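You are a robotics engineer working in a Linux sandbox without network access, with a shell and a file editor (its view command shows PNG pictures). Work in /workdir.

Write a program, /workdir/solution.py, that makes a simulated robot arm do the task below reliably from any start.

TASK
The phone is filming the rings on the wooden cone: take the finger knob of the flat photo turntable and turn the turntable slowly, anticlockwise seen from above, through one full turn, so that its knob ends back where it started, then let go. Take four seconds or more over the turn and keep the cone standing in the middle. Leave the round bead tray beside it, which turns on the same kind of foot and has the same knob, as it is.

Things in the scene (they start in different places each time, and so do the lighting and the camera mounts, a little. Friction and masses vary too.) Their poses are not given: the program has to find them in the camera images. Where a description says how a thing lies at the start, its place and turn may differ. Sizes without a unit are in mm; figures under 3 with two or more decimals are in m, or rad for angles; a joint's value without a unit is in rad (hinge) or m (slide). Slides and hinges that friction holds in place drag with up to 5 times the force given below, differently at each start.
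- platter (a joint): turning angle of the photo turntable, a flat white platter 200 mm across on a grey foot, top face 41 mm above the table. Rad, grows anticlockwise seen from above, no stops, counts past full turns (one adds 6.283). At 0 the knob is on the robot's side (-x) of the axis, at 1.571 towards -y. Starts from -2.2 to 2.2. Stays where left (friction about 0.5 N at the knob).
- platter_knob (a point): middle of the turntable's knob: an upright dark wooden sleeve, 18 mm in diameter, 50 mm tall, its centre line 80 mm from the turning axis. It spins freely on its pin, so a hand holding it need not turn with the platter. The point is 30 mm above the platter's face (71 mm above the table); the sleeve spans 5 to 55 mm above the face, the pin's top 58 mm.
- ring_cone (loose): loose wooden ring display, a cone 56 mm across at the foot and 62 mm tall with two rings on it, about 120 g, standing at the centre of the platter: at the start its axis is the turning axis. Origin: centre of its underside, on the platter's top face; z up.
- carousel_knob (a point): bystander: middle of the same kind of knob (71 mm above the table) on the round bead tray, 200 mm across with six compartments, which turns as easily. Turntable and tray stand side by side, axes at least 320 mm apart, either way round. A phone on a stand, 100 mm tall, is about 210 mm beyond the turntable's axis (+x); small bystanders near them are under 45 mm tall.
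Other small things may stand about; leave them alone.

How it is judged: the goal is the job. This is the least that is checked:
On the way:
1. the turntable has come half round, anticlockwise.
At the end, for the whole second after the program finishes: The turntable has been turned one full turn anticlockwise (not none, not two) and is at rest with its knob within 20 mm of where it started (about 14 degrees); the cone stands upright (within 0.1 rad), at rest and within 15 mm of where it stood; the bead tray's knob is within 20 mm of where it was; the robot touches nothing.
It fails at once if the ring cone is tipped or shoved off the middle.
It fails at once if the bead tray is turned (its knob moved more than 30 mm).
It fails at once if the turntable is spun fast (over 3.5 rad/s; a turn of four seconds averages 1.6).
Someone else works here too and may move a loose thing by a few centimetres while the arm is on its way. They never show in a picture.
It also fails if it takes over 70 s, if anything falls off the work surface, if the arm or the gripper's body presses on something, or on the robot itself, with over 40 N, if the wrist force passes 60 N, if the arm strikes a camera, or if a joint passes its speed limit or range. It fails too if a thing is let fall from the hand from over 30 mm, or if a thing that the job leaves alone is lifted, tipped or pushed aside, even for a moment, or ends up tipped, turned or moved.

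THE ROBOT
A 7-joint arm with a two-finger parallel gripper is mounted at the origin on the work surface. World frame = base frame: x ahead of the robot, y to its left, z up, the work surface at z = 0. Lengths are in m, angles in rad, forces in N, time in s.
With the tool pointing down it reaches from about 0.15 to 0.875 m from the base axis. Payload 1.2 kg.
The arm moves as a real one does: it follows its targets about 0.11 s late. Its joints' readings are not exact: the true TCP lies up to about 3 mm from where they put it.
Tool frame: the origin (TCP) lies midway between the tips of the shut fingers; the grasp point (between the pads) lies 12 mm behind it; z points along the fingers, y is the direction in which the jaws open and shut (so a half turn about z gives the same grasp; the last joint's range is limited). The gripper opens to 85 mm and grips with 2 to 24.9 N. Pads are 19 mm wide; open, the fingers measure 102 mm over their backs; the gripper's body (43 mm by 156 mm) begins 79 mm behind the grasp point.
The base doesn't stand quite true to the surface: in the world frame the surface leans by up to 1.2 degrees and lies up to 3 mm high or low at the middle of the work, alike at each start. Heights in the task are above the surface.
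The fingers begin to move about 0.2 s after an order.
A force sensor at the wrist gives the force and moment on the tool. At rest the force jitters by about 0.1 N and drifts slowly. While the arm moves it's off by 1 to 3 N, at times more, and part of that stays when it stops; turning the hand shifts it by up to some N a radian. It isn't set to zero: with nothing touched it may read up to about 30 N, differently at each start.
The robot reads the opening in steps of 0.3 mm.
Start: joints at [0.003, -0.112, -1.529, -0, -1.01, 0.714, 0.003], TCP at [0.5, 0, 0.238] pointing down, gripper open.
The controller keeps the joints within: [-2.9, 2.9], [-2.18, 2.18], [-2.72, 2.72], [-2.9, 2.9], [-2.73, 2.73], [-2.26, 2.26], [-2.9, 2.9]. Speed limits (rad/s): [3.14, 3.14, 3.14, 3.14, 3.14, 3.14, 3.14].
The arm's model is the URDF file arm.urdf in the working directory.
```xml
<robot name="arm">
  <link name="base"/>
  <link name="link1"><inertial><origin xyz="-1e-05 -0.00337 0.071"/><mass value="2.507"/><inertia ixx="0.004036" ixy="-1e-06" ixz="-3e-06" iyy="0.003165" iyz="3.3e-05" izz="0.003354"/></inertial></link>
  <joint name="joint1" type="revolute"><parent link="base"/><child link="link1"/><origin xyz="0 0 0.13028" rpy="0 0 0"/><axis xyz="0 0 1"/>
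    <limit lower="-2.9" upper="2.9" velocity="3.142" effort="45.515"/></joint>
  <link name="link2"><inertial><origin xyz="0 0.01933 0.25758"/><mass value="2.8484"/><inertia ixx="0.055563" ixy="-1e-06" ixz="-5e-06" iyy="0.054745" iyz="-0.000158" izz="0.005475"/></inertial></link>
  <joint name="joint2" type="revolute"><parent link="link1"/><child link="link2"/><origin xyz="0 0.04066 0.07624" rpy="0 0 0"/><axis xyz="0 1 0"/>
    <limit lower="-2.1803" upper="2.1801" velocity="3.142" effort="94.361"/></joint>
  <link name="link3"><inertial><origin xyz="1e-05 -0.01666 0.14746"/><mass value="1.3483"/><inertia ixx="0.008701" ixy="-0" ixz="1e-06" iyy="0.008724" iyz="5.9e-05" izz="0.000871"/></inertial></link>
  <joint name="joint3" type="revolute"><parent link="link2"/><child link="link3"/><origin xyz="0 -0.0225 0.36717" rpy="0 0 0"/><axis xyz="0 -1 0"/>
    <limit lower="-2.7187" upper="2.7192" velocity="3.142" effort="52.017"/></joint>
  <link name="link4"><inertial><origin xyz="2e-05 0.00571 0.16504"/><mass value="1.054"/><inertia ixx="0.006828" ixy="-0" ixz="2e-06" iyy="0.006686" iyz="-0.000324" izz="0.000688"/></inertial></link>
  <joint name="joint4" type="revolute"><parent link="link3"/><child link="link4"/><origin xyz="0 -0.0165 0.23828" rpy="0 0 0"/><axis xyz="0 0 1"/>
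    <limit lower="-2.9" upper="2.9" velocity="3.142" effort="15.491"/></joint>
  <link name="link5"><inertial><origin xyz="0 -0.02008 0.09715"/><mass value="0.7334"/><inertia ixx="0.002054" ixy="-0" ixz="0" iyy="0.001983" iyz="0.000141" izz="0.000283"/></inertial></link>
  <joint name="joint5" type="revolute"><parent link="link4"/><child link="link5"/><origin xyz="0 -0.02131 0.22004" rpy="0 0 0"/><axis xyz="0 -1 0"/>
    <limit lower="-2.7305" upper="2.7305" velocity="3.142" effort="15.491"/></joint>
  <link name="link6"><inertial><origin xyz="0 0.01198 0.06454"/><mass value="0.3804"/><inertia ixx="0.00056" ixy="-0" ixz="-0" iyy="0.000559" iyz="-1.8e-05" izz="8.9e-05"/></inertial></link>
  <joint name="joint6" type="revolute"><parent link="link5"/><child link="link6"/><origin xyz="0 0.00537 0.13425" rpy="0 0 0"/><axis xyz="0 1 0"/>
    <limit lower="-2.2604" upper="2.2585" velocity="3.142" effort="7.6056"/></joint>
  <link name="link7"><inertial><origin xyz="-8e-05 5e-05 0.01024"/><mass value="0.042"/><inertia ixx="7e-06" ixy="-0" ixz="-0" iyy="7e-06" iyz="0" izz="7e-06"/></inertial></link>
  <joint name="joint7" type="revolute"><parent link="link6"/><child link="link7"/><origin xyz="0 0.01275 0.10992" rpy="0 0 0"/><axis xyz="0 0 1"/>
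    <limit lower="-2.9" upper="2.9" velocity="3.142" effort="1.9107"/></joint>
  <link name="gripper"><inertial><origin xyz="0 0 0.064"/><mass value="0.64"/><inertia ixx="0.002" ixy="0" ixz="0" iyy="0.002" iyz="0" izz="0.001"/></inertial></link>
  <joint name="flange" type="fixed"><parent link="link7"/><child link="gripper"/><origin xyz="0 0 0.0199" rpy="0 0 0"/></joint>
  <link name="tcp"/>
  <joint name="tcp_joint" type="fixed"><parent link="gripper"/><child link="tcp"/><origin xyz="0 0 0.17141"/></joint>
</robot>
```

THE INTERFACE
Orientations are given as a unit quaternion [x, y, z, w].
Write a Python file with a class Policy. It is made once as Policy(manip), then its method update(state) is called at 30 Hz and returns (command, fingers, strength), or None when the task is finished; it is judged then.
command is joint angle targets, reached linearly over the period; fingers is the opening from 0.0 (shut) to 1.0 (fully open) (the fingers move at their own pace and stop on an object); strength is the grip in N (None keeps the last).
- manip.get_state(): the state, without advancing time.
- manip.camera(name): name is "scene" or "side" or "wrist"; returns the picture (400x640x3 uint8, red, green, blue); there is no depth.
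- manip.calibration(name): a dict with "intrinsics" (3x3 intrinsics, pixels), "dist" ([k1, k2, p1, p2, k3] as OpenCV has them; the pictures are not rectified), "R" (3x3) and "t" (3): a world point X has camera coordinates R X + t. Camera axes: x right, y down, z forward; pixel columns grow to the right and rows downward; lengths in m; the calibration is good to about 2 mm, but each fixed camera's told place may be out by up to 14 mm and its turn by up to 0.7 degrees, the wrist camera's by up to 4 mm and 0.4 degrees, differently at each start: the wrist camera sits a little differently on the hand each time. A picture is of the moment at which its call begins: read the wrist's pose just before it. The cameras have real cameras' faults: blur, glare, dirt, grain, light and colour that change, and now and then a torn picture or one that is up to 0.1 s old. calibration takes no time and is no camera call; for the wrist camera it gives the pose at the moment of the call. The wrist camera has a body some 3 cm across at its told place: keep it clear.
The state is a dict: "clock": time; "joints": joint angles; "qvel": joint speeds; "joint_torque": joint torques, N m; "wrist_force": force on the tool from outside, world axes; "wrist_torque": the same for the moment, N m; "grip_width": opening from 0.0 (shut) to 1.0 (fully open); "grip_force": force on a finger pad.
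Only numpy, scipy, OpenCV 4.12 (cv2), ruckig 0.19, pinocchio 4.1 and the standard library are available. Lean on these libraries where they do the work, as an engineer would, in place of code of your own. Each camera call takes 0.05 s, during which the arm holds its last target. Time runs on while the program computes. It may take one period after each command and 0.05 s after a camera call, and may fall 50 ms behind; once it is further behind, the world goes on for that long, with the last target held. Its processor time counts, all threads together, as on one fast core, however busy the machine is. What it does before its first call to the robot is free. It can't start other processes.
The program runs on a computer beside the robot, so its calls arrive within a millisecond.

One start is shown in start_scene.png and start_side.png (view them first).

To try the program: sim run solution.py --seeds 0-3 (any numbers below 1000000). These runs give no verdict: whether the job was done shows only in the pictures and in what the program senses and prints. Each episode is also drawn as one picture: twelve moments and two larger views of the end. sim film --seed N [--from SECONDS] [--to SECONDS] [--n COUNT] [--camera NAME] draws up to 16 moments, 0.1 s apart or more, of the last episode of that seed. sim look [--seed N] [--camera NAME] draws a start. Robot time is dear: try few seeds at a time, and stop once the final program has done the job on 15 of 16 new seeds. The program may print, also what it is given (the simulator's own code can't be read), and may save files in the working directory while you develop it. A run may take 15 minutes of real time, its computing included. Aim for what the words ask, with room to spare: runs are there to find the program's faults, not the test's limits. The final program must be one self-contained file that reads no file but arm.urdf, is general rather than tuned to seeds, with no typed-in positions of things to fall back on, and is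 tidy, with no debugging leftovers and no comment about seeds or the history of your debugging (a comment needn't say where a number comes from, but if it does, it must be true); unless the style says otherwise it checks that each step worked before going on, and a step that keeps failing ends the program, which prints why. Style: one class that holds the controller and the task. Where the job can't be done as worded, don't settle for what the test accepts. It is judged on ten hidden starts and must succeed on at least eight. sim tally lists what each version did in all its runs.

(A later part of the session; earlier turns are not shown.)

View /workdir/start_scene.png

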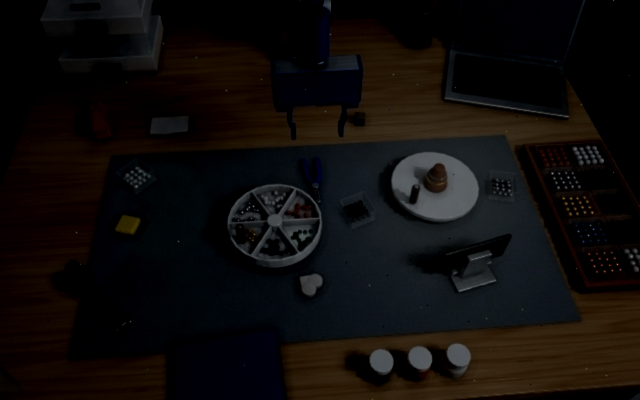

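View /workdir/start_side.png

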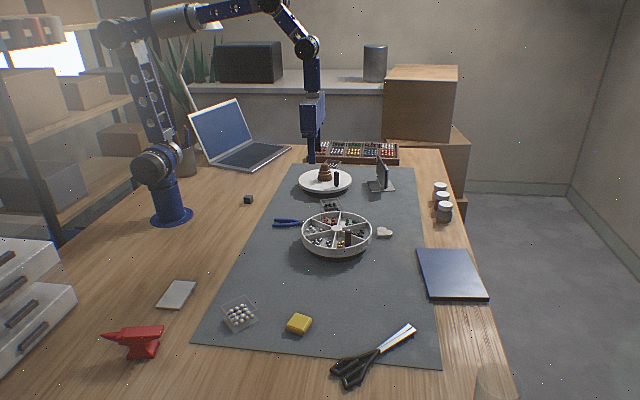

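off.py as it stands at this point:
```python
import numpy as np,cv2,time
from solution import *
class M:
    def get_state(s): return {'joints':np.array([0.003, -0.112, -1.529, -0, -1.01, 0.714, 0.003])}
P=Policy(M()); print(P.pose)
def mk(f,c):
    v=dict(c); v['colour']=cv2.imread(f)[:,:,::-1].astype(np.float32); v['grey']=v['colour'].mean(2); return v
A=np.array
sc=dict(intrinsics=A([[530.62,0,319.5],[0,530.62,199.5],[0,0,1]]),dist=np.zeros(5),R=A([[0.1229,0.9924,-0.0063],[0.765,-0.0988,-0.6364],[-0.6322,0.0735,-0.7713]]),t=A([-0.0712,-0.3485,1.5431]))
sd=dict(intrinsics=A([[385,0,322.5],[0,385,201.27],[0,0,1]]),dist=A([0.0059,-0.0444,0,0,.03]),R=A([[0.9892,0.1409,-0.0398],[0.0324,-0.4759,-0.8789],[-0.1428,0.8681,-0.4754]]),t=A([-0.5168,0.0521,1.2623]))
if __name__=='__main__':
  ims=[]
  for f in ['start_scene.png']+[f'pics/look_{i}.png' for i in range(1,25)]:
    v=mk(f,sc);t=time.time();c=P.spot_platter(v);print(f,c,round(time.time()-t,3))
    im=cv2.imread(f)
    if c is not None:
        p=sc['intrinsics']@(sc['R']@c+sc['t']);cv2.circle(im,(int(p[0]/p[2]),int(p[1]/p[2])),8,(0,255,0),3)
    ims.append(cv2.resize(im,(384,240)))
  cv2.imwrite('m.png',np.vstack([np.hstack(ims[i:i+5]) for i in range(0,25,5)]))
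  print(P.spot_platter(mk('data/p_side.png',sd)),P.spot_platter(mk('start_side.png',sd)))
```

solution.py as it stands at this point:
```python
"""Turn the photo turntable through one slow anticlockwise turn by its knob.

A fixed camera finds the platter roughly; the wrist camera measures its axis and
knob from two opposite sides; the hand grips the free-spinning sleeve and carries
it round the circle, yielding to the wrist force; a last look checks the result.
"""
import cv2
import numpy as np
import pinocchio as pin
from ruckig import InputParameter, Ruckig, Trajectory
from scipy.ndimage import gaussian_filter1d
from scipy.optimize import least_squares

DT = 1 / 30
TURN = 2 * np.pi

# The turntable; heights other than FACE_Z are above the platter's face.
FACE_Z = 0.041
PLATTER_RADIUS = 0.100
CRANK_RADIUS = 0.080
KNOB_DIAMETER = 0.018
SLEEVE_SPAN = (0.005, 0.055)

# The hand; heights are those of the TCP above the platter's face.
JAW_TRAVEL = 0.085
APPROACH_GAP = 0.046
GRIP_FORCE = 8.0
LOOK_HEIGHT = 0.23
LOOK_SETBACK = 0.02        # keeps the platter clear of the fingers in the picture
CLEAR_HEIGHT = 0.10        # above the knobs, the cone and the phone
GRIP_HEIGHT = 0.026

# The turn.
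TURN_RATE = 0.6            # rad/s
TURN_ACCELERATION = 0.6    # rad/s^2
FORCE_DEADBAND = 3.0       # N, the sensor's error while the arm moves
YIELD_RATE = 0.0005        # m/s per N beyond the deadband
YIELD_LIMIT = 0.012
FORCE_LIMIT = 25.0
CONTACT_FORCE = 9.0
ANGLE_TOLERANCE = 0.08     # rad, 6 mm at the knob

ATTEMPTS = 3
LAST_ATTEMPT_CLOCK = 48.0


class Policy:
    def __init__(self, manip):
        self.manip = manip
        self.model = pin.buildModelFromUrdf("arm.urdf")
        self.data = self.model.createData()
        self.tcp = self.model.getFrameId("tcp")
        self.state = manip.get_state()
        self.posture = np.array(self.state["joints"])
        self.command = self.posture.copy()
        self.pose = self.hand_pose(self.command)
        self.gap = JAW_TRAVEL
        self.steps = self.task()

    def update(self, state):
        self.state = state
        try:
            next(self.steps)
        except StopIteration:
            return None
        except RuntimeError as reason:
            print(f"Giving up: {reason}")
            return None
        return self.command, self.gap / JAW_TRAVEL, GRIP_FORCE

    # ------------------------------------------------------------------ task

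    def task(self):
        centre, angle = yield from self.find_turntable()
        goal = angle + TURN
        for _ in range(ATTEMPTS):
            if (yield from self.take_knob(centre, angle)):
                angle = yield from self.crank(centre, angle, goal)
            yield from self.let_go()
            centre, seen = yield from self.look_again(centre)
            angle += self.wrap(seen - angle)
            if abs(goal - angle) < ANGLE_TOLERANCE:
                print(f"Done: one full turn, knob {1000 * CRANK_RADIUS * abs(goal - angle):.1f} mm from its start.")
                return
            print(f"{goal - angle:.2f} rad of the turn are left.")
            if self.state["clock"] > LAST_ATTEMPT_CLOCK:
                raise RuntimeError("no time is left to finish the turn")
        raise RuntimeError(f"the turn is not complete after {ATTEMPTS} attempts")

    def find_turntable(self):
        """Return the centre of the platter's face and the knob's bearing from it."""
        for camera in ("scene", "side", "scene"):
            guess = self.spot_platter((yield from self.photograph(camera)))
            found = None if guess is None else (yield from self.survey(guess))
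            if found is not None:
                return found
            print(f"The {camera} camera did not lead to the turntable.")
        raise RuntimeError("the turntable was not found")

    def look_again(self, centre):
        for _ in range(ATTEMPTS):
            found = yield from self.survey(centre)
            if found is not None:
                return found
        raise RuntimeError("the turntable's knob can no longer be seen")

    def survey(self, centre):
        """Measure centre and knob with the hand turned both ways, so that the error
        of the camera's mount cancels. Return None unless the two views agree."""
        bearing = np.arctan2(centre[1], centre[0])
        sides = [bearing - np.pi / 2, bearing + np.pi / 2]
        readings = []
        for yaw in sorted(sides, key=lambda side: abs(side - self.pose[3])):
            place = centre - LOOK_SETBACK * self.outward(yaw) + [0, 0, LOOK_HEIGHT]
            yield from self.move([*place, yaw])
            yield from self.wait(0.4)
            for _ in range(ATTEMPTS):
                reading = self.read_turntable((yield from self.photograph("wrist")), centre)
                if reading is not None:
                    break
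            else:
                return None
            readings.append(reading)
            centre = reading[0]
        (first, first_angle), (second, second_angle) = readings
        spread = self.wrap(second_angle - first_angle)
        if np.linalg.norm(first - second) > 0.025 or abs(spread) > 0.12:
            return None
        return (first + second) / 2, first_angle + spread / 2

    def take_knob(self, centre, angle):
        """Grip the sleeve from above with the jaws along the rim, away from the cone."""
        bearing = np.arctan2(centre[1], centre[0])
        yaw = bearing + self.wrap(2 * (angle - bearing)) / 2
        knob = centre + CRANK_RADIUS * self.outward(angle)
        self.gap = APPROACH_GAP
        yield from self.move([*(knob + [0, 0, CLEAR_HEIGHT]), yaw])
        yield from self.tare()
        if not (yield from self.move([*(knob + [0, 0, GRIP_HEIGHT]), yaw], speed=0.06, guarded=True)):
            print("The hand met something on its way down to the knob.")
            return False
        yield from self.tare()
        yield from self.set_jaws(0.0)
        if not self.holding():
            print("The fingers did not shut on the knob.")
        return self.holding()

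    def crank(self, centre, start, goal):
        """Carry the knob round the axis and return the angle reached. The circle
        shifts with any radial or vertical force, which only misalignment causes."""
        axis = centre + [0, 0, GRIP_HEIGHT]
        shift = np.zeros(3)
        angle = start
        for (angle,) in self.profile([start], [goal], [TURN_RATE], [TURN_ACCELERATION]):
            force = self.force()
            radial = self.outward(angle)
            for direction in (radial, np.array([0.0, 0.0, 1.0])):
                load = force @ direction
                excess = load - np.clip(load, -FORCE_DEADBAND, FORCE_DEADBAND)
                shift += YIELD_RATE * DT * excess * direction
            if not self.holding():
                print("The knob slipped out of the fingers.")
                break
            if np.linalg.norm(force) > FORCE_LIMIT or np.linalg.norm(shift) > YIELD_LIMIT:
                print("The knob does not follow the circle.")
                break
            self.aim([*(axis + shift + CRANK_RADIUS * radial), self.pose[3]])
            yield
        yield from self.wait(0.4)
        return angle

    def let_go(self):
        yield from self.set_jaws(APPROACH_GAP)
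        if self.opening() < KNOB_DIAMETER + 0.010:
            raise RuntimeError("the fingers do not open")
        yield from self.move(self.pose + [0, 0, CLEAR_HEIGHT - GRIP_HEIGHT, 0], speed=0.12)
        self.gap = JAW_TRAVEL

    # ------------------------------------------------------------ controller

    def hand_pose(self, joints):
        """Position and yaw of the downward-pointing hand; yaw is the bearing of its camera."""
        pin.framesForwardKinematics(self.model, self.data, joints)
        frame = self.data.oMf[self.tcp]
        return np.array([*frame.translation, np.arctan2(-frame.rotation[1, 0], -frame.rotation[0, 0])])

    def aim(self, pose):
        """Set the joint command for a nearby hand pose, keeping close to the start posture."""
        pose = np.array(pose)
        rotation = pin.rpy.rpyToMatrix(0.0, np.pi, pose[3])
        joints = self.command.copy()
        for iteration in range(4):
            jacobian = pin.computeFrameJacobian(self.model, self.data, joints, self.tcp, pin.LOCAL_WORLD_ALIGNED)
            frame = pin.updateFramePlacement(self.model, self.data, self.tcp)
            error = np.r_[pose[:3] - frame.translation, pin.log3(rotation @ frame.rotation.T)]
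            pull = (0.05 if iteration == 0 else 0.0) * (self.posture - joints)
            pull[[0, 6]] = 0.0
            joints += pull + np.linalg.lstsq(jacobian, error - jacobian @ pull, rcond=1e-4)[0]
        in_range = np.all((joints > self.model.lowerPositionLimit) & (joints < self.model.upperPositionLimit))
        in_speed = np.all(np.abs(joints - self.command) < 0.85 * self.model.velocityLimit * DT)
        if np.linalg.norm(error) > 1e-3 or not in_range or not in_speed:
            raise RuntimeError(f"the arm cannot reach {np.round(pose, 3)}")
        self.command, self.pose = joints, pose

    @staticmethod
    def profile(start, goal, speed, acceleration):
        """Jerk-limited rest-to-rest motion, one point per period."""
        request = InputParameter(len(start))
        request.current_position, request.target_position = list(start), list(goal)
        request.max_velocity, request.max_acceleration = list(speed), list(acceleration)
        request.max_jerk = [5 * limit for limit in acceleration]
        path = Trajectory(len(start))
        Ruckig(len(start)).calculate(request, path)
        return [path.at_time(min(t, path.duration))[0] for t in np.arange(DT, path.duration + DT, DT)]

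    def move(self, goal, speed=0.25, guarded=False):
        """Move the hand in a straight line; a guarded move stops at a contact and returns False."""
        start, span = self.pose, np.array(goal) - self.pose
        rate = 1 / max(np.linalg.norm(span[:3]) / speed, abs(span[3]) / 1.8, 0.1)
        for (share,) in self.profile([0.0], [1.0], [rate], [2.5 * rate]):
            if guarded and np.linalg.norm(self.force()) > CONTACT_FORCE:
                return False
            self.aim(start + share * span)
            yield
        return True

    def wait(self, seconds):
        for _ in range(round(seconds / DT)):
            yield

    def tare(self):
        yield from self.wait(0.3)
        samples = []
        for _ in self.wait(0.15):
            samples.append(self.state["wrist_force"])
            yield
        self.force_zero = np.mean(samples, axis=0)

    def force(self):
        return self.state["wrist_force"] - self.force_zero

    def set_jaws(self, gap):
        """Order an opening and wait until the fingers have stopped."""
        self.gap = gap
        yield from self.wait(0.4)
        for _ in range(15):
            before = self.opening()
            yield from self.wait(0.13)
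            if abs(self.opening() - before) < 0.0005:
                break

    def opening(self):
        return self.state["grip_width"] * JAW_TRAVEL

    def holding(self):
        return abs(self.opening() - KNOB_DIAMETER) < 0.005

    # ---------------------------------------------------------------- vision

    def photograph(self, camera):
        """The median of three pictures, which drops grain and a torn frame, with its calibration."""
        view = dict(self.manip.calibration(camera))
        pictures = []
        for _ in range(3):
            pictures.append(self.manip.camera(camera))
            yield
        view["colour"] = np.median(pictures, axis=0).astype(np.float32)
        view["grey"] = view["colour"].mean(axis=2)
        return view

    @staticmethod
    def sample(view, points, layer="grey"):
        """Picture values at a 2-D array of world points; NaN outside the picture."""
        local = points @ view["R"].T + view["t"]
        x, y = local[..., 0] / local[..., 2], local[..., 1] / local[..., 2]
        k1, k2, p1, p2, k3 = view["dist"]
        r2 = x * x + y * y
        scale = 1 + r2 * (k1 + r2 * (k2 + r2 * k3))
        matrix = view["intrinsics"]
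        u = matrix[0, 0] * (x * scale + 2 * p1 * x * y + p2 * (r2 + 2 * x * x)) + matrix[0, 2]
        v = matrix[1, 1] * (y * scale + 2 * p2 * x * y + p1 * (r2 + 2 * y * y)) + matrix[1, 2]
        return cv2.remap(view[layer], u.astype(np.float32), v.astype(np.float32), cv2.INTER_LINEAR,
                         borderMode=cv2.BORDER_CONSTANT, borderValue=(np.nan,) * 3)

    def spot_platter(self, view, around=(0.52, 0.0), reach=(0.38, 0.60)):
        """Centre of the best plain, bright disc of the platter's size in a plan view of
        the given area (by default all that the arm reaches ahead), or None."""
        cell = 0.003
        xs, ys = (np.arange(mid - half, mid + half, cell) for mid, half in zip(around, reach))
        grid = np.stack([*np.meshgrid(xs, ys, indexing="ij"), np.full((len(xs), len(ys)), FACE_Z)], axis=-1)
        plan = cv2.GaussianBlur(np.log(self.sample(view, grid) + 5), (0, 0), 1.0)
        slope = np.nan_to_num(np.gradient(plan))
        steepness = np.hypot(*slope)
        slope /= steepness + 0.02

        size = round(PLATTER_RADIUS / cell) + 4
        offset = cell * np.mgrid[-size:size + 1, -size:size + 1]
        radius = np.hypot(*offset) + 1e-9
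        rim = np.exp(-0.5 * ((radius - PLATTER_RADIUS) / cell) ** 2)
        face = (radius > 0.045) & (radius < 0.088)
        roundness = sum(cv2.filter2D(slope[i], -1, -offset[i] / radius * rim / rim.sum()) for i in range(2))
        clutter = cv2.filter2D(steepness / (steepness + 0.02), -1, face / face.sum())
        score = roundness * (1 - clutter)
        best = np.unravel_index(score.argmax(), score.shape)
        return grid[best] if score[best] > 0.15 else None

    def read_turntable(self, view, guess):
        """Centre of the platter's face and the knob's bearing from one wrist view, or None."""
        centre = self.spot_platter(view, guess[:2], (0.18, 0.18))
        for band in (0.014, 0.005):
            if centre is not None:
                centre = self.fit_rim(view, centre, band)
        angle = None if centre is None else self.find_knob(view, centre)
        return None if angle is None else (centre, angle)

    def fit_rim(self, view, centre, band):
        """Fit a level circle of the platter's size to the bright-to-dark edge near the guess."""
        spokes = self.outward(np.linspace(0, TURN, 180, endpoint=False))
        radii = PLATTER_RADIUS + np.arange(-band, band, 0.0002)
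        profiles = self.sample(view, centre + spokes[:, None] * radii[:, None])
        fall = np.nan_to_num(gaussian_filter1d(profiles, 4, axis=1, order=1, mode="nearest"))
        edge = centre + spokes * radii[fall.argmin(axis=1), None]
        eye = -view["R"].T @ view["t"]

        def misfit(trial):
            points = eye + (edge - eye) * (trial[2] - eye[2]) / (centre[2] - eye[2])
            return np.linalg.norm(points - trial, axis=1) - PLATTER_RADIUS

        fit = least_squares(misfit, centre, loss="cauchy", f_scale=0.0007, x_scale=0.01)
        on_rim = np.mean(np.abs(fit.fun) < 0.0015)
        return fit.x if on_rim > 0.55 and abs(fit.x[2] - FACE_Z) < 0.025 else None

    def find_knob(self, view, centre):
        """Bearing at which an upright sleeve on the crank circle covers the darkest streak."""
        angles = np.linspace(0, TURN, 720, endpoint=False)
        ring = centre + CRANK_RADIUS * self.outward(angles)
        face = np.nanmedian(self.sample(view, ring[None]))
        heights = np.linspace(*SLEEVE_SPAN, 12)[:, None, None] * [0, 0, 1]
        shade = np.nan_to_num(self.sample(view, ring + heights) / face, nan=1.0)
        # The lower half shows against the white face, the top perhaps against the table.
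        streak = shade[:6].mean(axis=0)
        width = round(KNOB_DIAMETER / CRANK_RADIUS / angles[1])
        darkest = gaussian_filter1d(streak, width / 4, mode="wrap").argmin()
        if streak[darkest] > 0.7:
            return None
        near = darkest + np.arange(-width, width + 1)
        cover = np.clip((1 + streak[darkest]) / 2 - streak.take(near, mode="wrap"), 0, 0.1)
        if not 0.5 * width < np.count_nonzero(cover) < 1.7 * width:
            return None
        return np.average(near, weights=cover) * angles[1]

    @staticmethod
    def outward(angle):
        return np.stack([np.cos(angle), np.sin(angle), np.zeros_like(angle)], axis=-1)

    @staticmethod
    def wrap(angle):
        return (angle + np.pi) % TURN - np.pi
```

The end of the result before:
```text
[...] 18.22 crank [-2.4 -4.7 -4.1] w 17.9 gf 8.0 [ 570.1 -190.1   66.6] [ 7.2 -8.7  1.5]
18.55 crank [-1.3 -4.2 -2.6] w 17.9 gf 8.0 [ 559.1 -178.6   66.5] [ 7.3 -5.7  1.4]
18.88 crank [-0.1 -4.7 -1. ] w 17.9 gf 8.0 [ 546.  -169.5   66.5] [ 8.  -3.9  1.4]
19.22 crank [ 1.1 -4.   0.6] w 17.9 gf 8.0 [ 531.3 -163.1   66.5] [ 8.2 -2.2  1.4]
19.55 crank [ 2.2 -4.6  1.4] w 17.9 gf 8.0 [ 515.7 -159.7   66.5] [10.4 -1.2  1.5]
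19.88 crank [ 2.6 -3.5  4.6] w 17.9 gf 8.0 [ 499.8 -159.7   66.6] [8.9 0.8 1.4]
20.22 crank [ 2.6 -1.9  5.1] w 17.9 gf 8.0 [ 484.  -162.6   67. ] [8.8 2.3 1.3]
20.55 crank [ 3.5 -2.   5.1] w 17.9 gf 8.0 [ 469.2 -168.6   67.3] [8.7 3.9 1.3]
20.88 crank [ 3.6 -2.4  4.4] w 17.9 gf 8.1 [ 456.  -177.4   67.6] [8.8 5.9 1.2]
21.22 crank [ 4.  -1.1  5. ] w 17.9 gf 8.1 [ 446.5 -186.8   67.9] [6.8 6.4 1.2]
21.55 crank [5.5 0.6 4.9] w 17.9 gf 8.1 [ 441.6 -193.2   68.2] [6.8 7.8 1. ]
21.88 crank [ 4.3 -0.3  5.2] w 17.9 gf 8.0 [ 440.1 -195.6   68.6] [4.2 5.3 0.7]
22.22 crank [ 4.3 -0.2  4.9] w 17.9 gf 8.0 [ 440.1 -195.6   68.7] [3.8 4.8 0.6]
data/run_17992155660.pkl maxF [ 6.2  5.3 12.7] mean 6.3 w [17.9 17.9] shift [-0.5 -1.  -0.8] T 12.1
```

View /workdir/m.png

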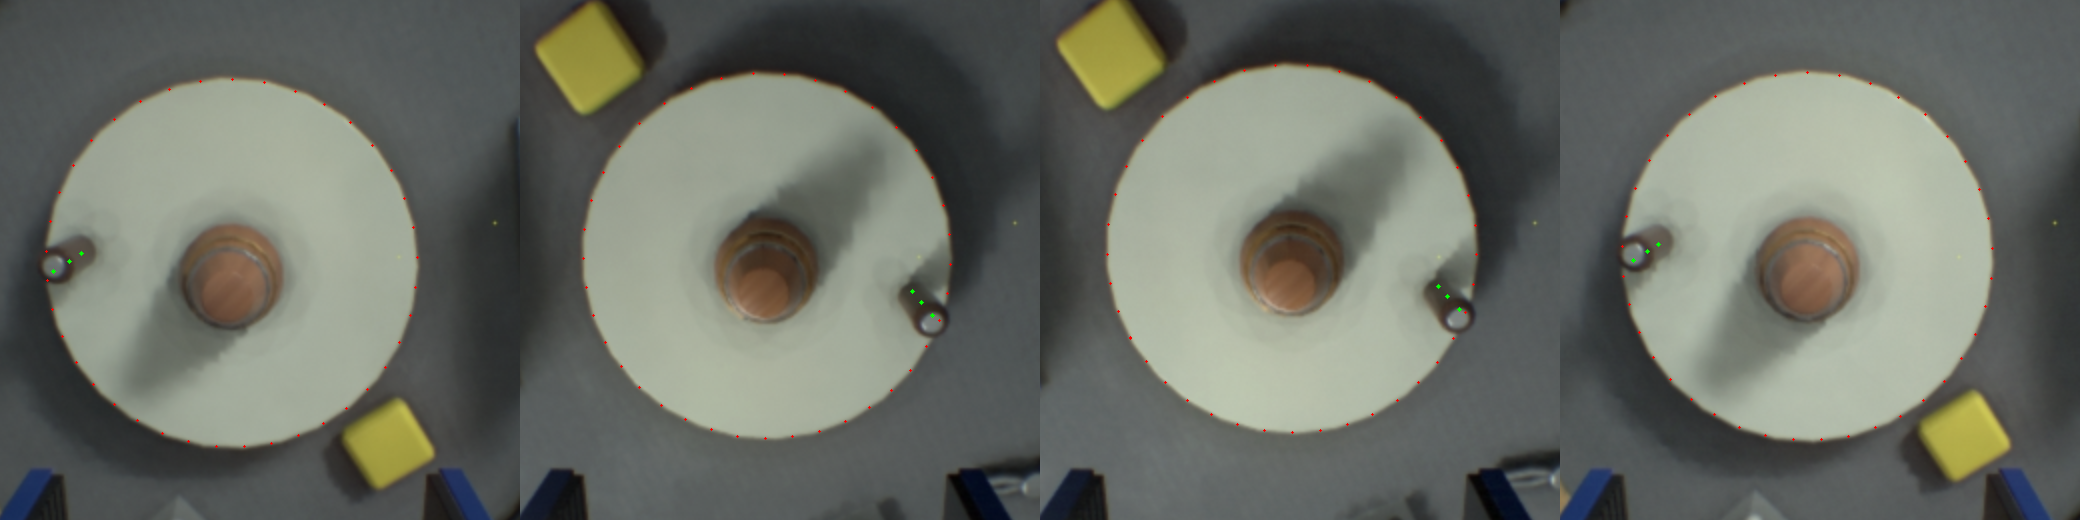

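```bash
cd /workdir; python3 - <<'E'
s=open('solution.py').read()
a=s.index('    def crank('); b=s.index('    def let_go')
s=s[:a]+'''    def crank(self, centre, start, goal):
        """Carry the knob round the axis and return the angle it reached.

        The circle shifts with any radial or vertical force, which only misalignment
        causes. The arm gives under the platter's drag, so the target runs ahead by as
        much as it takes for the measured hand to finish the turn.
        """
        axis = centre + [0, 0, GRIP_HEIGHT]
        grip_offset = self.hand_pose(self.state["joints"])[:3] - self.pose[:3]
        plan = [angle for (angle,) in self.profile([start], [goal], [TURN_RATE], [TURN_ACCELERATION])]
        shift, lead, reached = np.zeros(3), 0.0, start
        for step in range(len(plan) + round(SETTLE_TIME / DT)):
            x, y, _ = self.hand_pose(self.state["joints"])[:3] - grip_offset - axis
            reached += self.wrap(np.arctan2(y, x) - reached)
            if step >= len(plan):
                if reached > goal - 0.015:
                    break
                lead += 1.5 * DT * (goal - reached)
            radial = self.outward(plan[min(step, len(plan) - 1)] + lead)
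            force = self.force()
            for direction in (radial, np.array([0.0, 0.0, 1.0])):
                load = force @ direction
                excess = load - np.clip(load, -FORCE_DEADBAND, FORCE_DEADBAND)
                shift += YIELD_RATE * DT * excess * direction
            if not self.holding():
                print("The knob slipped out of the fingers.")
                break
            if np.linalg.norm(force) > FORCE_LIMIT or np.linalg.norm(shift) > YIELD_LIMIT:
                print("The knob does not follow the circle.")
                break
            self.aim([*(axis + shift + CRANK_RADIUS * radial), self.pose[3]])
            yield
        yield from self.wait(0.3)
        return reached

'''+s[b:]
s=s.replace("FORCE_DEADBAND = 3.0 ","SETTLE_TIME = 1.5\nFORCE_DEADBAND = 3.0 ").replace("GRIP_HEIGHT = 0.026","GRIP_HEIGHT = 0.029")
open('solution.py','w').write(s)
E
cat solution.py devtail.py > dev.py; sim run dev.py --seeds 7,8,14,20 || sim run dev.py --seeds 6-9; python3 an.py 4
```

View /workdir/m.png

```text
seed 7: ran (31.22 s)
  peaks (forces smoothed over 0.04 s; joint_speed as a share of its limit): {'wrist_N': 12.01, 'joint_speed': 0.68}
  printed:
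    2.3 read (array([ 0.503 , -0.1128,  0.0424]), np.float64(4.230203400643854))
    5.3 read (array([ 0.506 , -0.1071,  0.0409]), np.float64(4.224346485913644))
    26.9 read (array([ 0.5031, -0.1124,  0.042 ]), np.float64(4.280446381415871))
    29.9 read (array([ 0.5059, -0.1072,  0.0406]), np.float64(4.266119063677708))
    Done: one full turn, knob 3.7 mm from its start.
    data/run_17992157232.pkl
seed 8: ran (8.2 s)
  peaks (forces smoothed over 0.04 s; joint_speed as a share of its limit): {'wrist_N': 0.85, 'joint_speed': 0.67}
  printed:
    2.3 read None
    2.5 read None
    2.8 read None
    The scene camera did not lead to the turntable.
    4.3 read None
    4.6 read None
    4.8 read None
    The side camera did not lead to the turntable.
    6.4 read None
    6.7 read None
    6.9 read None
    The scene camera did not lead to the turntable.
    Giving up: the turntable was not found
    data/run_17992156875.pkl
seed 14: ran (45.15 s)
  peaks (forces smoothed over 0.04 s; joint_speed as a share of its limit): {'wrist_N': 9.65, 'joint_speed': 0.64}
  printed:
    2.3 read (array([ 0.5415, -0.1907,  0.0428]), np.float64(3.806133189214655))
    5.3 read (array([ 0.5429, -0.1844,  0.0417]), np.float64(3.7969428614579743))
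    27.3 read (array([ 0.5414, -0.1906,  0.0426]), np.float64(3.912563189179699))
    30.3 read (array([ 0.5431, -0.1843,  0.0415]), np.float64(3.9032515550408227))
    -0.11 rad of the turn are left.
    40.8 read (array([ 0.5414, -0.1906,  0.0428]), np.float64(3.800885033255275))
    43.9 read (array([ 0.5433, -0.1843,  0.042 ]), np.float64(3.792783219895325))
    Done: one full turn, knob 0.4 mm from its start.
    data/run_17992157499.pkl
seed 20: ran (31.08 s)
  peaks (forces smoothed over 0.04 s; joint_speed as a share of its limit): {'wrist_N': 10.39, 'joint_speed': 0.59}
  printed:
    2.4 read (array([ 0.4271, -0.2   ,  0.0455]), np.float64(0.8436559218672237))
    5.5 read (array([ 0.4305, -0.1955,  0.044 ]), np.float64(0.85206056331022))
    26.8 read (array([ 0.4272, -0.2001,  0.0453]), np.float64(0.840721654012299))
    29.8 read (array([ 0.4303, -0.1953,  0.0441]), np.float64(0.8507053513402171))
    Done: one full turn, knob 0.2 mm from its start.
    data/run_17992157233.pkl
seed 7 drawn, picture: /workdir/pics/film_6_7.png
seed 8 drawn, picture: /workdir/pics/film_6_8.png
seed 14 drawn, picture: /workdir/pics/film_6_14.png
seed 20 drawn, picture: /workdir/pics/film_6_20.png
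4 run
data/run_17992157232.pkl maxF [ 4.2  4.6 11.3] mean 5.5 w [17.9 17.9] shift [ 2.8 -1.7  3. ] T 12.3
data/run_17992157233.pkl maxF [ 3.5  1.8 10.6] mean 4.5 w [17.9 17.9] shift [-0. -0. -0.] T 12.0
data/run_17992157499.pkl maxF [3.9 5.8 9.8] mean 5.2 w [17.9 17.9] shift [ 0.   0.1 -0.1] T 26.4
```

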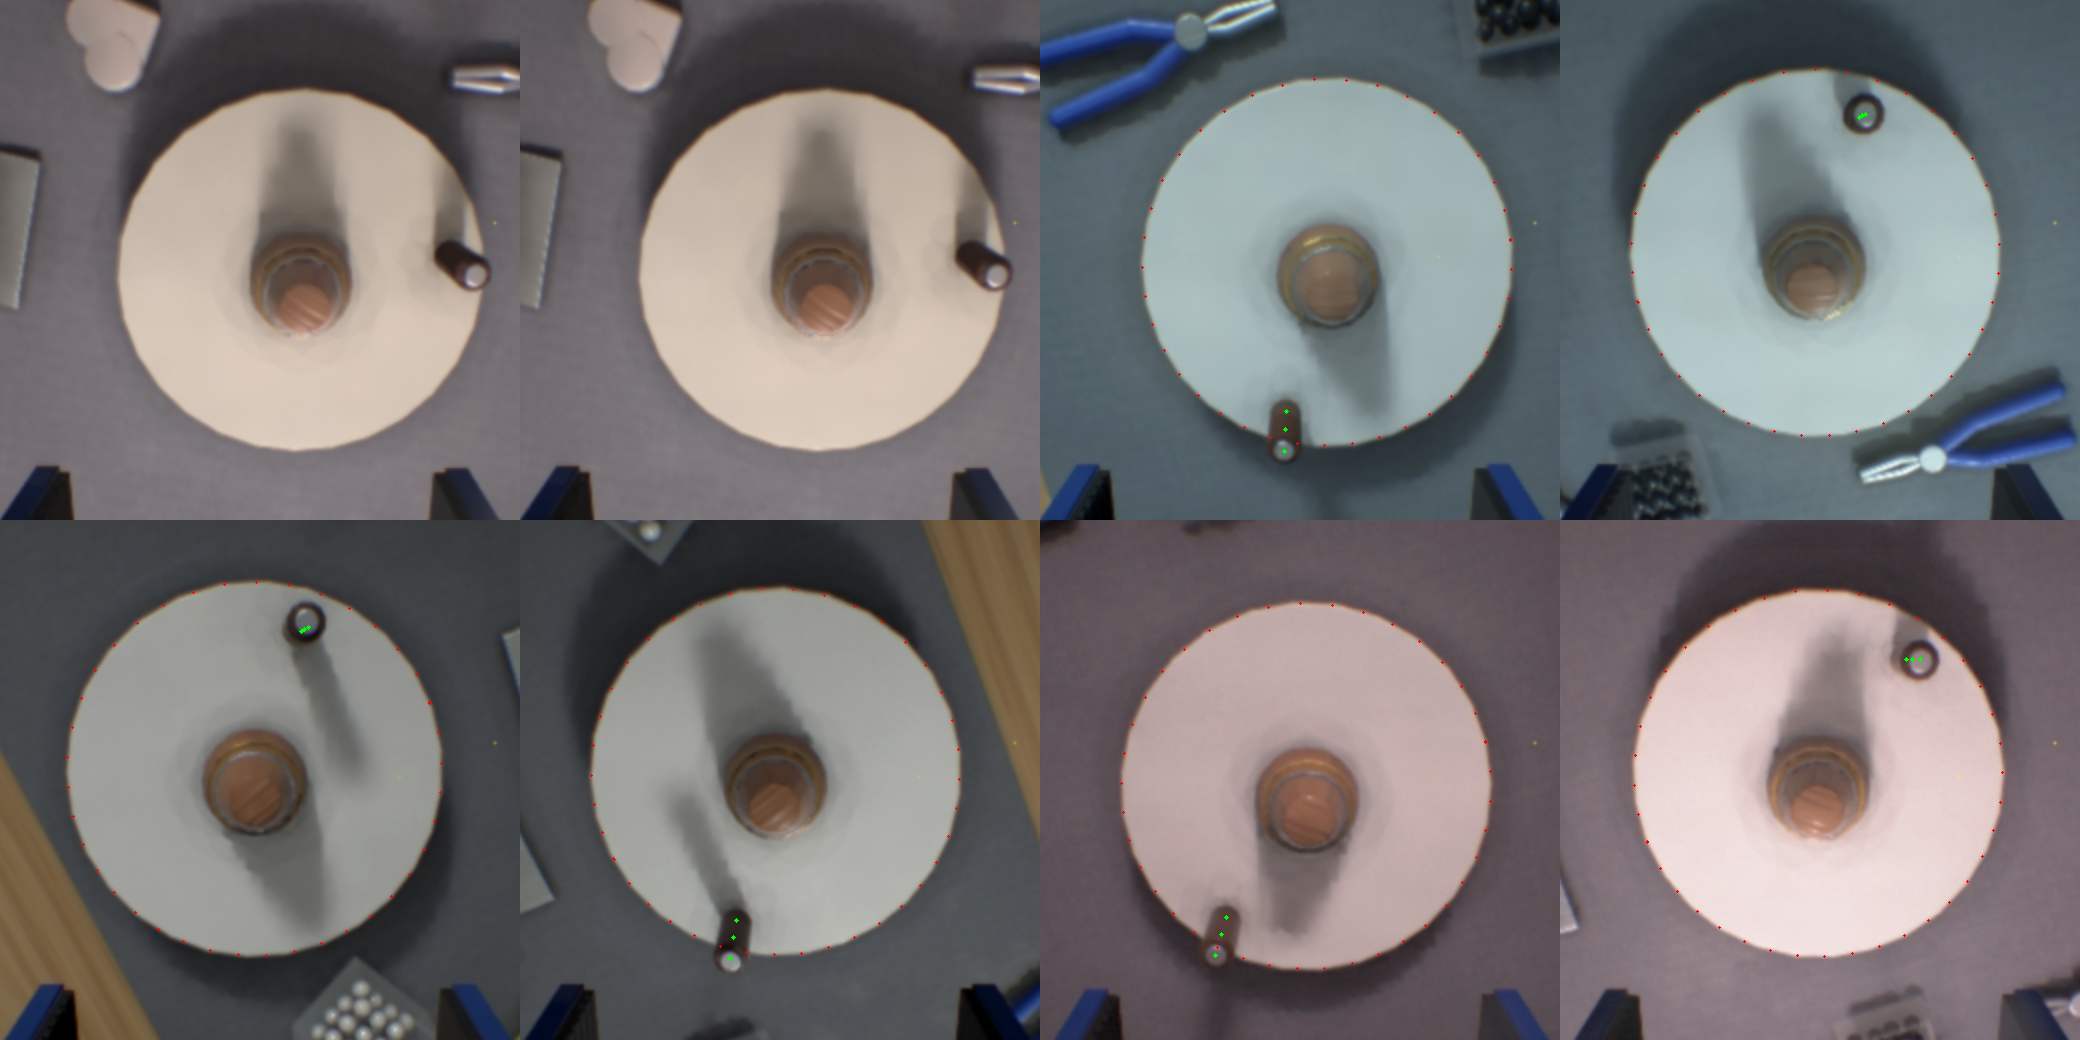

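```bash
cd /workdir; cat > an2.py <<'E'
import pickle,sys,numpy as np
np.set_printoptions(precision=1,suppress=True,linewidth=170)
for f in sys.argv[1:]:
    log,views=pickle.load(open(f,'rb'))
    r=[v['res'] for v in views if v.get('res')]
    c=(r[0][0]+r[1][0])/2;a0=(r[0][1]+r[1][1])/2
    i0=[i for i,l in enumerate(log) if l['phase']=='crank'][0]
    i1=[i for i,l in enumerate(log) if l['phase']=='after'][0]
    e=np.array([[np.cos(a0),np.sin(a0),0],[-np.sin(a0),np.cos(a0),0],[0,0,1]])
    k=c+.08*e[0]
    print(f,a0)
    for l in log[i0-18:i0+3:2]+log[i1-36:i1+45:2]:
        print(f"{l['clock']:.2f}",l['phase'],'F',e@(l['wrist_force']-l['zero']),f"w {l['grip_width']*85:.1f} gf {l['grip_force']:.1f}",'cmd',e@(l['pose'][:3]-k)*1000,'hand',e@(l['hand'][:3]-k)*1000)
E
python3 an2.py data/run_17992157499.pkl data/run_17992157232.pkl
```

```text
data/run_17992157499.pkl 3.8015380253363147
10.12 take F [-0. -0. -0.] w 45.9 gf 0.0 cmd [ 0.  0. 29.] hand [-0.   0.1 29.1]
10.18 take F [ 0. -0.  0.] w 45.9 gf 0.0 cmd [ 0.  0. 29.] hand [-0.   0.1 29.1]
10.25 take F [-0.  -0.   0.1] w 45.9 gf 0.0 cmd [ 0.  0. 29.] hand [-0.   0.1 29.1]
10.32 take F [-0.1 -0.  -0.1] w 41.5 gf 0.0 cmd [ 0.  0. 29.] hand [ 0.   0.1 29.1]
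10.38 take F [ 0.1  0.1 -0.1] w 34.0 gf 0.0 cmd [ 0.  0. 29.] hand [ 0.   0.2 29.2]
10.45 take F [ 0.1 -0.  -0.2] w 25.4 gf 0.0 cmd [ 0.  0. 29.] hand [ 0.1  0.1 29. ]
10.52 take F [ 0.4  0.5 -0.3] w 17.9 gf 8.0 cmd [ 0.  0. 29.] hand [ 0.1  0.3 29. ]
10.58 take F [0.1 0.2 0.6] w 17.9 gf 8.0 cmd [ 0.  0. 29.] hand [ 0.1  0.3 29. ]
10.65 take F [0.1 0.2 0.6] w 17.9 gf 8.0 cmd [ 0.  0. 29.] hand [ 0.1  0.3 28.9]
10.72 crank F [0.1 0.2 0.6] w 17.9 gf 8.0 cmd [-0.  0. 29.] hand [ 0.1  0.3 29. ]
10.78 crank F [0.2 0.  0.6] w 17.9 gf 8.0 cmd [-0.  0. 29.] hand [ 0.1  0.3 29. ]
22.38 crank F [-0.9 -1.2  5.6] w 17.9 gf 8.1 cmd [ 0.9  0.9 31. ] hand [ -0.9 -12.8  28.7]
22.45 crank F [-0.8 -1.2  5.3] w 17.9 gf 8.1 cmd [ 0.9  2.2 31.1] hand [ -0.9 -12.8  28.7]
22.52 crank F [-1.  -1.3  5.3] w 17.9 gf 8.1 cmd [ 0.9  3.5 31.1] hand [ -0.9 -12.6  28.7]
22.58 crank F [-0.7 -1.3  5.1] w 17.9 gf 8.1 cmd [ 0.8  4.7 31.2] hand [ -0.8 -11.8  28.7]
22.65 crank F [-0.7 -1.4  5.2] w 17.9 gf 8.1 cmd [ 0.8  5.9 31.3] hand [ -0.6 -10.7  28.7]
22.72 crank F [-0.6 -1.   5.2] w 17.9 gf 8.1 cmd [ 0.7  6.9 31.4] hand [-0.5 -9.6 28.7]
22.78 crank F [-0.5 -1.4  5. ] w 17.9 gf 8.1 cmd [ 0.6  7.8 31.4] hand [-0.3 -8.5 28.7]
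22.85 crank F [-0.1 -1.4  5.1] w 17.9 gf 8.1 cmd [ 0.5  8.6 31.5] hand [-0.2 -7.5 28.7]
22.92 crank F [-0.  -1.4  5. ] w 17.9 gf 8.1 cmd [ 0.5  9.3 31.6] hand [-0.2 -6.7 28.7]
22.98 crank F [-0.2 -1.8  5. ] w 17.9 gf 8.1 cmd [ 0.4  9.9 31.6] hand [-0.1 -5.9 28.7]
23.05 crank F [ 0.2 -1.5  5. ] w 17.9 gf 8.1 cmd [ 0.3 10.5 31.7] hand [-0.  -5.2 28.7]
23.12 crank F [-0.1 -1.8  5.1] w 17.9 gf 8.1 cmd [ 0.3 11.  31.8] hand [ 0.  -4.6 28.7]
23.18 crank F [-0.1 -2.   4.3] w 17.9 gf 8.1 cmd [ 0.2 11.5 31.8] hand [ 0.  -3.9 28.7]
23.25 crank F [ 1.  -1.9  3.1] w 17.9 gf 8.1 cmd [ 0.2 11.7 31.8] hand [ 0.1 -1.7 28.8]
23.32 crank F [ 0.3 -1.   1.5] w 17.9 gf 8.0 cmd [ 0.2 11.7 31.8] hand [ 0.2  1.7 28.8]
23.38 crank F [-0.4 -0.7  0.3] w 17.9 gf 8.0 cmd [ 0.2 11.7 31.8] hand [ 0.1  4.3 28.8]
23.45 crank F [-0.1 -1.5 -0.8] w 17.9 gf 8.0 cmd [ 0.2 11.7 31.8] hand [ 0.   5.3 28.9]
23.52 crank F [-0.7 -1.6 -1.6] w 17.9 gf 8.0 cmd [ 0.2 11.7 31.8] hand [-0.   6.1 28.9]
23.58 after F [-1.7 -1.  -2.8] w 17.9 gf 8.0 cmd [ 0.2 11.7 31.8] hand [-0.1  7.3 28.9]
23.65 after F [-1.9 -1.7 -3.6] w 17.9 gf 7.9 cmd [ 0.2 11.7 31.8] hand [-0.1  7.8 28.9]
23.72 after F [-2.1 -1.3 -4.1] w 17.9 gf 8.0 cmd [ 0.2 11.7 31.8] hand [-0.1  8.4 28.9]
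23.78 after F [-2.4 -1.4 -5.1] w 17.9 gf 8.0 cmd [ 0.2 11.7 31.8] hand [-0.2  8.9 29. ]
23.85 after F [-0.  -1.1 -0.7] w 22.4 gf 0.6 cmd [ 0.2 11.7 31.8] hand [ 1.3 11.1 30.2]
23.92 after F [-0.6 -0.2  0.4] w 29.8 gf 0.0 cmd [ 0.2 11.7 31.8] hand [ 2.2 14.7 31.5]
23.98 after F [ 0.4  0.9 -0.4] w 38.5 gf 0.0 cmd [ 0.2 11.7 31.8] hand [ 4.  17.8 32.1]
24.05 after F [ 0.2  0.4 -0.6] w 44.2 gf 0.0 cmd [ 0.2 11.7 31.8] hand [ 4.2 17.  32.3]
24.12 after F [-0.8 -0.3 -0.5] w 45.6 gf 0.0 cmd [ 0.2 11.7 31.8] hand [ 3.7 15.8 32.2]
24.18 after F [-0.2  0.1 -0.5] w 45.9 gf 0.0 cmd [ 0.2 11.7 31.8] hand [ 3.7 16.5 32.3]
24.25 after F [ 0.2  0.4 -0.6] w 45.9 gf 0.0 cmd [ 0.2 11.7 31.8] hand [ 4.4 16.8 32.2]
24.32 after F [-0.1 -0.  -0.5] w 45.9 gf 0.0 cmd [ 0.2 11.7 32.1] hand [ 4.3 16.2 32.2]
24.38 after F [ 0.2 -0.  -0.3] w 45.9 gf 0.0 cmd [ 0.2 11.7 33. ] hand [ 4.5 16.4 32.3]
24.45 after F [ 0.   0.2 -0.5] w 45.9 gf 0.0 cmd [ 0.2 11.7 35. ] hand [ 4.2 16.1 32.2]
24.52 after F [-0.1 -0.1 -0.5] w 45.9 gf 0.0 cmd [ 0.2 11.7 38.3] hand [ 3.9 15.  32.4]
24.58 after F [-0.   0.2 -0.7] w 45.9 gf 0.0 cmd [ 0.2 11.7 43. ] hand [ 3.4 13.8 33.8]
24.65 after F [-0.1  0.7 -0.6] w 45.9 gf 0.0 cmd [ 0.2 11.7 49. ] hand [ 2.6 13.1 37.1]
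24.72 after F [ 0.1  0.2 -0.9] w 45.9 gf 0.0 cmd [ 0.2 11.7 56.1] hand [ 1.9 12.7 42. ]
24.78 after F [-0.1  0.2 -0.7] w 45.9 gf 0.0 cmd [ 0.2 11.7 63.8] hand [ 1.2 12.4 48.3]
24.85 after F [-0.5  0.8 -0.4] w 45.9 gf 0.0 cmd [ 0.2 11.7 71.7] hand [ 0.7 12.2 55.7]
24.92 after F [-0.2 -0.1 -0.1] w 45.9 gf 0.0 cmd [ 0.2 11.7 79.4] hand [ 0.3 12.1 63.6]
24.98 after F [-1.2  0.1 -0.3] w 45.9 gf 0.0 cmd [ 0.2 11.7 86.3] hand [ 0.  12.1 71.6]
25.05 after F [-0.9  0.6 -0.1] w 45.9 gf 0.0 cmd [ 0.2 11.7 92.2] hand [-0.1 12.1 79.4]
data/run_17992157232.pkl 4.227274943278749
10.22 take F [ 0.  -0.1 -0.1] w 45.9 gf 0.0 cmd [ 0.  0. 29.] hand [ 0.1  0.1 29.1]
10.28 take F [-0. -0. -0.] w 45.9 gf 0.0 cmd [ 0.  0. 29.] hand [ 0.1  0.1 29.1]
10.35 take F [-0.  -0.1 -0.1] w 45.9 gf 0.0 cmd [ 0.  0. 29.] hand [ 0.1  0.1 29.1]
10.42 take F [-0.  -0.1  0.1] w 41.5 gf 0.0 cmd [ 0.  0. 29.] hand [ 0.1  0.1 29.1]
10.48 take F [ 0.  -0.1 -0. ] w 34.0 gf 0.0 cmd [ 0.  0. 29.] hand [ 0.1  0.1 29.1]
10.55 take F [ 0.2 -0.   0.1] w 25.4 gf 0.0 cmd [ 0.  0. 29.] hand [ 0.1  0.  29. ]
10.62 take F [ 0.1 -0.2  0.5] w 17.9 gf 8.0 cmd [ 0.  0. 29.] hand [ 0.1 -0.1 28.9]
10.68 take F [ 0.  -0.1  0.2] w 17.9 gf 8.0 cmd [ 0.  0. 29.] hand [ 0.1 -0.1 28.9]
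10.75 take F [ 0.  -0.1  0.1] w 17.9 gf 8.0 cmd [ 0.  0. 29.] hand [ 0.1 -0.1 28.9]
10.82 crank F [-0.  -0.1  0.1] w 17.9 gf 8.0 cmd [-0.  0. 29.] hand [ 0.1 -0.1 29. ]
10.88 crank F [ 0.  -0.1  0.2] w 17.9 gf 8.0 cmd [-0.  0. 29.] hand [ 0.1 -0.1 28.9]
21.98 crank F [-0.8 -0.8  5. ] w 17.9 gf 8.1 cmd [ 0.2 -2.7 31.6] hand [ -2.  -17.1  28.8]
22.05 crank F [-0.  -0.6  5.4] w 17.9 gf 8.1 cmd [ 0.2 -1.6 31.7] hand [ -1.7 -15.7  28.8]
22.12 crank F [ 0.  -0.6  4.8] w 17.9 gf 8.1 cmd [ 0.3 -0.7 31.7] hand [ -1.4 -14.4  28.7]
22.18 crank F [ 0.1 -1.1  4.8] w 17.9 gf 8.1 cmd [ 0.3 -0.1 31.8] hand [ -1.3 -13.5  28.8]
22.25 crank F [ 0.1 -0.9  4.8] w 17.9 gf 8.1 cmd [ 0.3  0.4 31.8] hand [ -1.1 -12.7  28.8]
22.32 crank F [ 0.2 -0.9  4.9] w 17.9 gf 8.1 cmd [ 0.3  0.6 31.9] hand [ -1.  -12.1  28.8]
22.38 crank F [ 0.4 -1.1  4.7] w 17.9 gf 8.1 cmd [ 0.3  0.7 32. ] hand [ -0.9 -11.7  28.8]
22.45 crank F [-0.1 -1.1  3.5] w 17.9 gf 8.1 cmd [ 0.3  0.7 32. ] hand [ -0.8 -10.9  28.8]
22.52 crank F [ 0.2 -0.7  2.1] w 17.9 gf 8.0 cmd [ 0.3  1.2 32. ] hand [-0.5 -8.5 28.8]
22.58 crank F [-0.2 -1.   0.8] w 17.9 gf 8.0 cmd [ 0.3  1.9 32. ] hand [-0.3 -6.8 28.8]
22.65 crank F [-0.5 -0.9 -0.5] w 17.9 gf 8.0 cmd [ 0.3  2.4 32. ] hand [-0.1 -5.4 28.9]
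22.72 crank F [-0.4 -0.5 -2. ] w 17.9 gf 8.0 cmd [ 0.3  2.8 32. ] hand [-0.  -3.6 28.9]
22.78 crank F [-0.7 -0.7 -3. ] w 17.9 gf 8.0 cmd [ 0.2  3.1 32. ] hand [ 0.1 -2.4 28.9]
22.85 crank F [-0.6 -1.1 -4. ] w 17.9 gf 8.0 cmd [ 0.2  3.2 32. ] hand [ 0.1 -1.5 28.9]
22.92 crank F [-0.6 -0.8 -5. ] w 17.9 gf 8.0 cmd [ 0.2  3.2 32. ] hand [ 0.1 -0.8 28.9]
22.98 crank F [-0.1 -0.9 -6.2] w 17.9 gf 8.0 cmd [ 0.2  3.2 32. ] hand [ 0.1 -0.4 29. ]
23.05 crank F [-0.2 -1.1 -7.5] w 17.9 gf 8.0 cmd [ 0.2  3.2 32. ] hand [ 0.1 -0.2 29. ]
23.12 crank F [-0.3 -1.1 -8.6] w 17.9 gf 8.0 cmd [ 0.2  3.2 32. ] hand [ 0.1 -0.  29. ]
23.18 after F [-0.4 -1.  -9.3] w 17.9 gf 8.0 cmd [ 0.2  3.2 32. ] hand [ 0.1  0.2 29.1]
23.25 after F [ -0.4  -1.  -10.2] w 17.9 gf 8.0 cmd [ 0.2  3.2 32. ] hand [ 0.1  0.4 29.1]
23.32 after F [ -0.3  -0.9 -12.1] w 17.9 gf 8.0 cmd [ 0.2  3.2 32. ] hand [ 0.1  0.5 29.1]
23.38 after F [ -0.3  -1.2 -13. ] w 17.9 gf 8.0 cmd [ 0.2  3.2 32. ] hand [ 0.1  0.6 29.1]
23.45 after F [-0.4 -1.2 -2.2] w 22.4 gf 0.6 cmd [ 0.2  3.2 32. ] hand [ 0.2  4.5 32.5]
23.52 after F [ 0.4  0.5 -0.4] w 29.8 gf 0.0 cmd [ 0.2  3.2 32. ] hand [ 0.6  9.5 35.1]
23.58 after F [-0.2  0.4 -0.2] w 38.5 gf 0.0 cmd [ 0.2  3.2 32. ] hand [ 0.4 11.5 36.2]
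23.65 after F [ 0.5  0.3 -0.3] w 44.2 gf 0.0 cmd [ 0.2  3.2 32. ] hand [ 0.6 11.  36.5]
23.72 after F [ 0.1 -0.  -0.8] w 45.6 gf 0.0 cmd [ 0.2  3.2 32. ] hand [ 0.8  9.8 36.5]
23.78 after F [-0.1  0.5 -0.5] w 45.9 gf 0.0 cmd [ 0.2  3.2 32. ] hand [ 0.6 10.6 36.6]
23.85 after F [ 0.   0.2 -0.7] w 45.9 gf 0.0 cmd [ 0.2  3.2 32. ] hand [ 0.7 10.1 36.6]
23.92 after F [ 0.   0.3 -0.6] w 45.9 gf 0.0 cmd [ 0.2  3.2 32.2] hand [ 0.7 10.4 36.7]
23.98 after F [-0.  -0.1 -0.8] w 45.9 gf 0.0 cmd [ 0.2  3.2 33.1] hand [ 0.7 10.1 36.7]
24.05 after F [ 0.1  0.2 -0.7] w 45.9 gf 0.0 cmd [ 0.2  3.2 35.1] hand [ 0.7 10.3 36.8]
24.12 after F [ 0.1  0.5 -0.3] w 45.9 gf 0.0 cmd [ 0.2  3.2 38.5] hand [ 0.8  9.2 37.1]
24.18 after F [ 0.1  0.8 -0.1] w 45.9 gf 0.0 cmd [ 0.2  3.2 43.1] hand [ 1.1  6.8 37.8]
24.25 after F [ 0.2  0.  -0.4] w 45.9 gf 0.0 cmd [ 0.2  3.2 49.1] hand [ 1.1  5.  39.9]
24.32 after F [0.2 0.2 0.3] w 45.9 gf 0.0 cmd [ 0.2  3.2 56.2] hand [ 1.1  4.5 44.1]
24.38 after F [ 0.6  0.4 -0.7] w 45.9 gf 0.0 cmd [ 0.2  3.2 63.9] hand [ 1.1  4.1 49.7]
24.45 after F [ 0.9 -0.4 -0.3] w 45.9 gf 0.0 cmd [ 0.2  3.2 71.8] hand [ 1.1  4.  56.6]
24.52 after F [ 0.5  0.5 -0.6] w 45.9 gf 0.0 cmd [ 0.2  3.2 79.5] hand [ 0.9  3.9 64.2]
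24.58 after F [ 0.  -0.4 -0.7] w 45.9 gf 0.0 cmd [ 0.2  3.2 86.5] hand [ 0.8  3.8 72. ]
24.65 after F [ 0.4 -0.2  0.1] w 45.9 gf 0.0 cmd [ 0.2  3.2 92.3] hand [ 0.6  3.8 79.6]
```

```bash
cd /workdir; cat > kn.py <<'E'
import pickle,glob,numpy as np,cv2
from solution import *
from off import P
np.set_printoptions(precision=3,suppress=True,linewidth=170)
for f in sorted(glob.glob('data/run_*.pkl')):
    log,views=pickle.load(open(f,'rb')); print(f)
    g=None
    for v in [v for v in views if v['cam']=='wrist'][:4]:
        V=dict(v['view']);V['colour']=V['colour'].astype(np.float32);V['grey']=V['colour'].mean(2)
        c=P.spot_platter(V,v['guess'][:2],(.18,.18));c=P.fit_rim(V,c,.014);c=P.fit_rim(V,c,.005)
        A=np.linspace(0,TURN,720,endpoint=False);Rr=np.arange(.074,.088,.0005)
        sp=P.outward(np.linspace(0,TURN,16,endpoint=False))
        pts=(c+Rr[:,None,None]*P.outward(A)).reshape(-1,1,3)
        L=lambda r,h:np.log(P.sample(V,pts+r*sp+[0,0,h])+5)
        pin_=L(.003,.058).mean(1);ann=L(.0075,.055);out=L(.012,.055)
        s=(pin_-ann.mean(1)-ann.std(1)).reshape(len(Rr),-1)
        i,j=np.unravel_index(np.nanargmax(s),s.shape);far=np.abs(P.wrap(A-A[j]))>.2
        print('  ',c,f'r {Rr[i]*1000:.1f} a {A[j]:.3f} s {s[i,j]:.2f} next {np.nanmax(s[:,far]):.2f}', 'old',v['res'] and round(v['res'][1],3))
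E
python3 kn.py
```

```text
[ 5.00029366e-01 -2.99142854e-05  2.38962839e-01 -5.26854332e-10]
data/run_17992155660.pkl
   [ 0.503 -0.241  0.044] r 81.0 a 2.522 s 0.63 next 0.04 old 2.547
   [ 0.512 -0.237  0.043] r 81.0 a 2.531 s 0.65 next 0.12 old 2.565
   [ 0.512 -0.236  0.043] r 81.0 a 2.496 s 0.62 next 0.08 old 2.537
   [ 0.503 -0.241  0.044] r 80.5 a 2.487 s 0.61 next 0.01 old 2.521
data/run_17992156875.pkl
   [0.512 0.115 0.038] r 79.5 a 3.526 s 0.46 next 0.16 old None
   [0.512 0.115 0.038] r 79.5 a 3.526 s 0.47 next 0.17 old None
   [0.512 0.115 0.038] r 79.5 a 3.526 s 0.47 next 0.17 old None
   [0.512 0.115 0.037] r 79.5 a 3.526 s 0.49 next 0.13 old None
data/run_17992157232.pkl
   [ 0.503 -0.113  0.042] r 80.0 a 4.232 s 0.71 next 0.01 old 4.23
   [ 0.506 -0.107  0.041] r 80.0 a 4.232 s 0.54 next 0.02 old 4.224
   [ 0.503 -0.112  0.042] r 80.5 a 4.276 s 0.74 next 0.00 old 4.28
   [ 0.506 -0.107  0.041] r 80.0 a 4.285 s 0.54 next 0.02 old 4.266
data/run_17992157233.pkl
   [ 0.427 -0.2    0.046] r 81.0 a 0.855 s 0.62 next 0.00 old 0.844
   [ 0.431 -0.196  0.044] r 82.5 a 0.873 s 0.59 next 0.00 old 0.852
   [ 0.427 -0.2    0.045] r 81.0 a 0.855 s 0.70 next 0.00 old 0.841
   [ 0.43  -0.195  0.044] r 82.0 a 0.864 s 0.59 next 0.00 old 0.851
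data/run_17992157499.pkl
   [ 0.541 -0.191  0.043] r 80.5 a 3.805 s 0.51 next 0.01 old 3.806
   [ 0.543 -0.184  0.042] r 80.0 a 3.805 s 0.49 next 0.01 old 3.797
   [ 0.541 -0.191  0.043] r 81.0 a 3.918 s 0.44 next 0.00 old 3.913
   [ 0.543 -0.184  0.042] r 80.0 a 3.910 s 0.50 next 0.01 old 3.903
```

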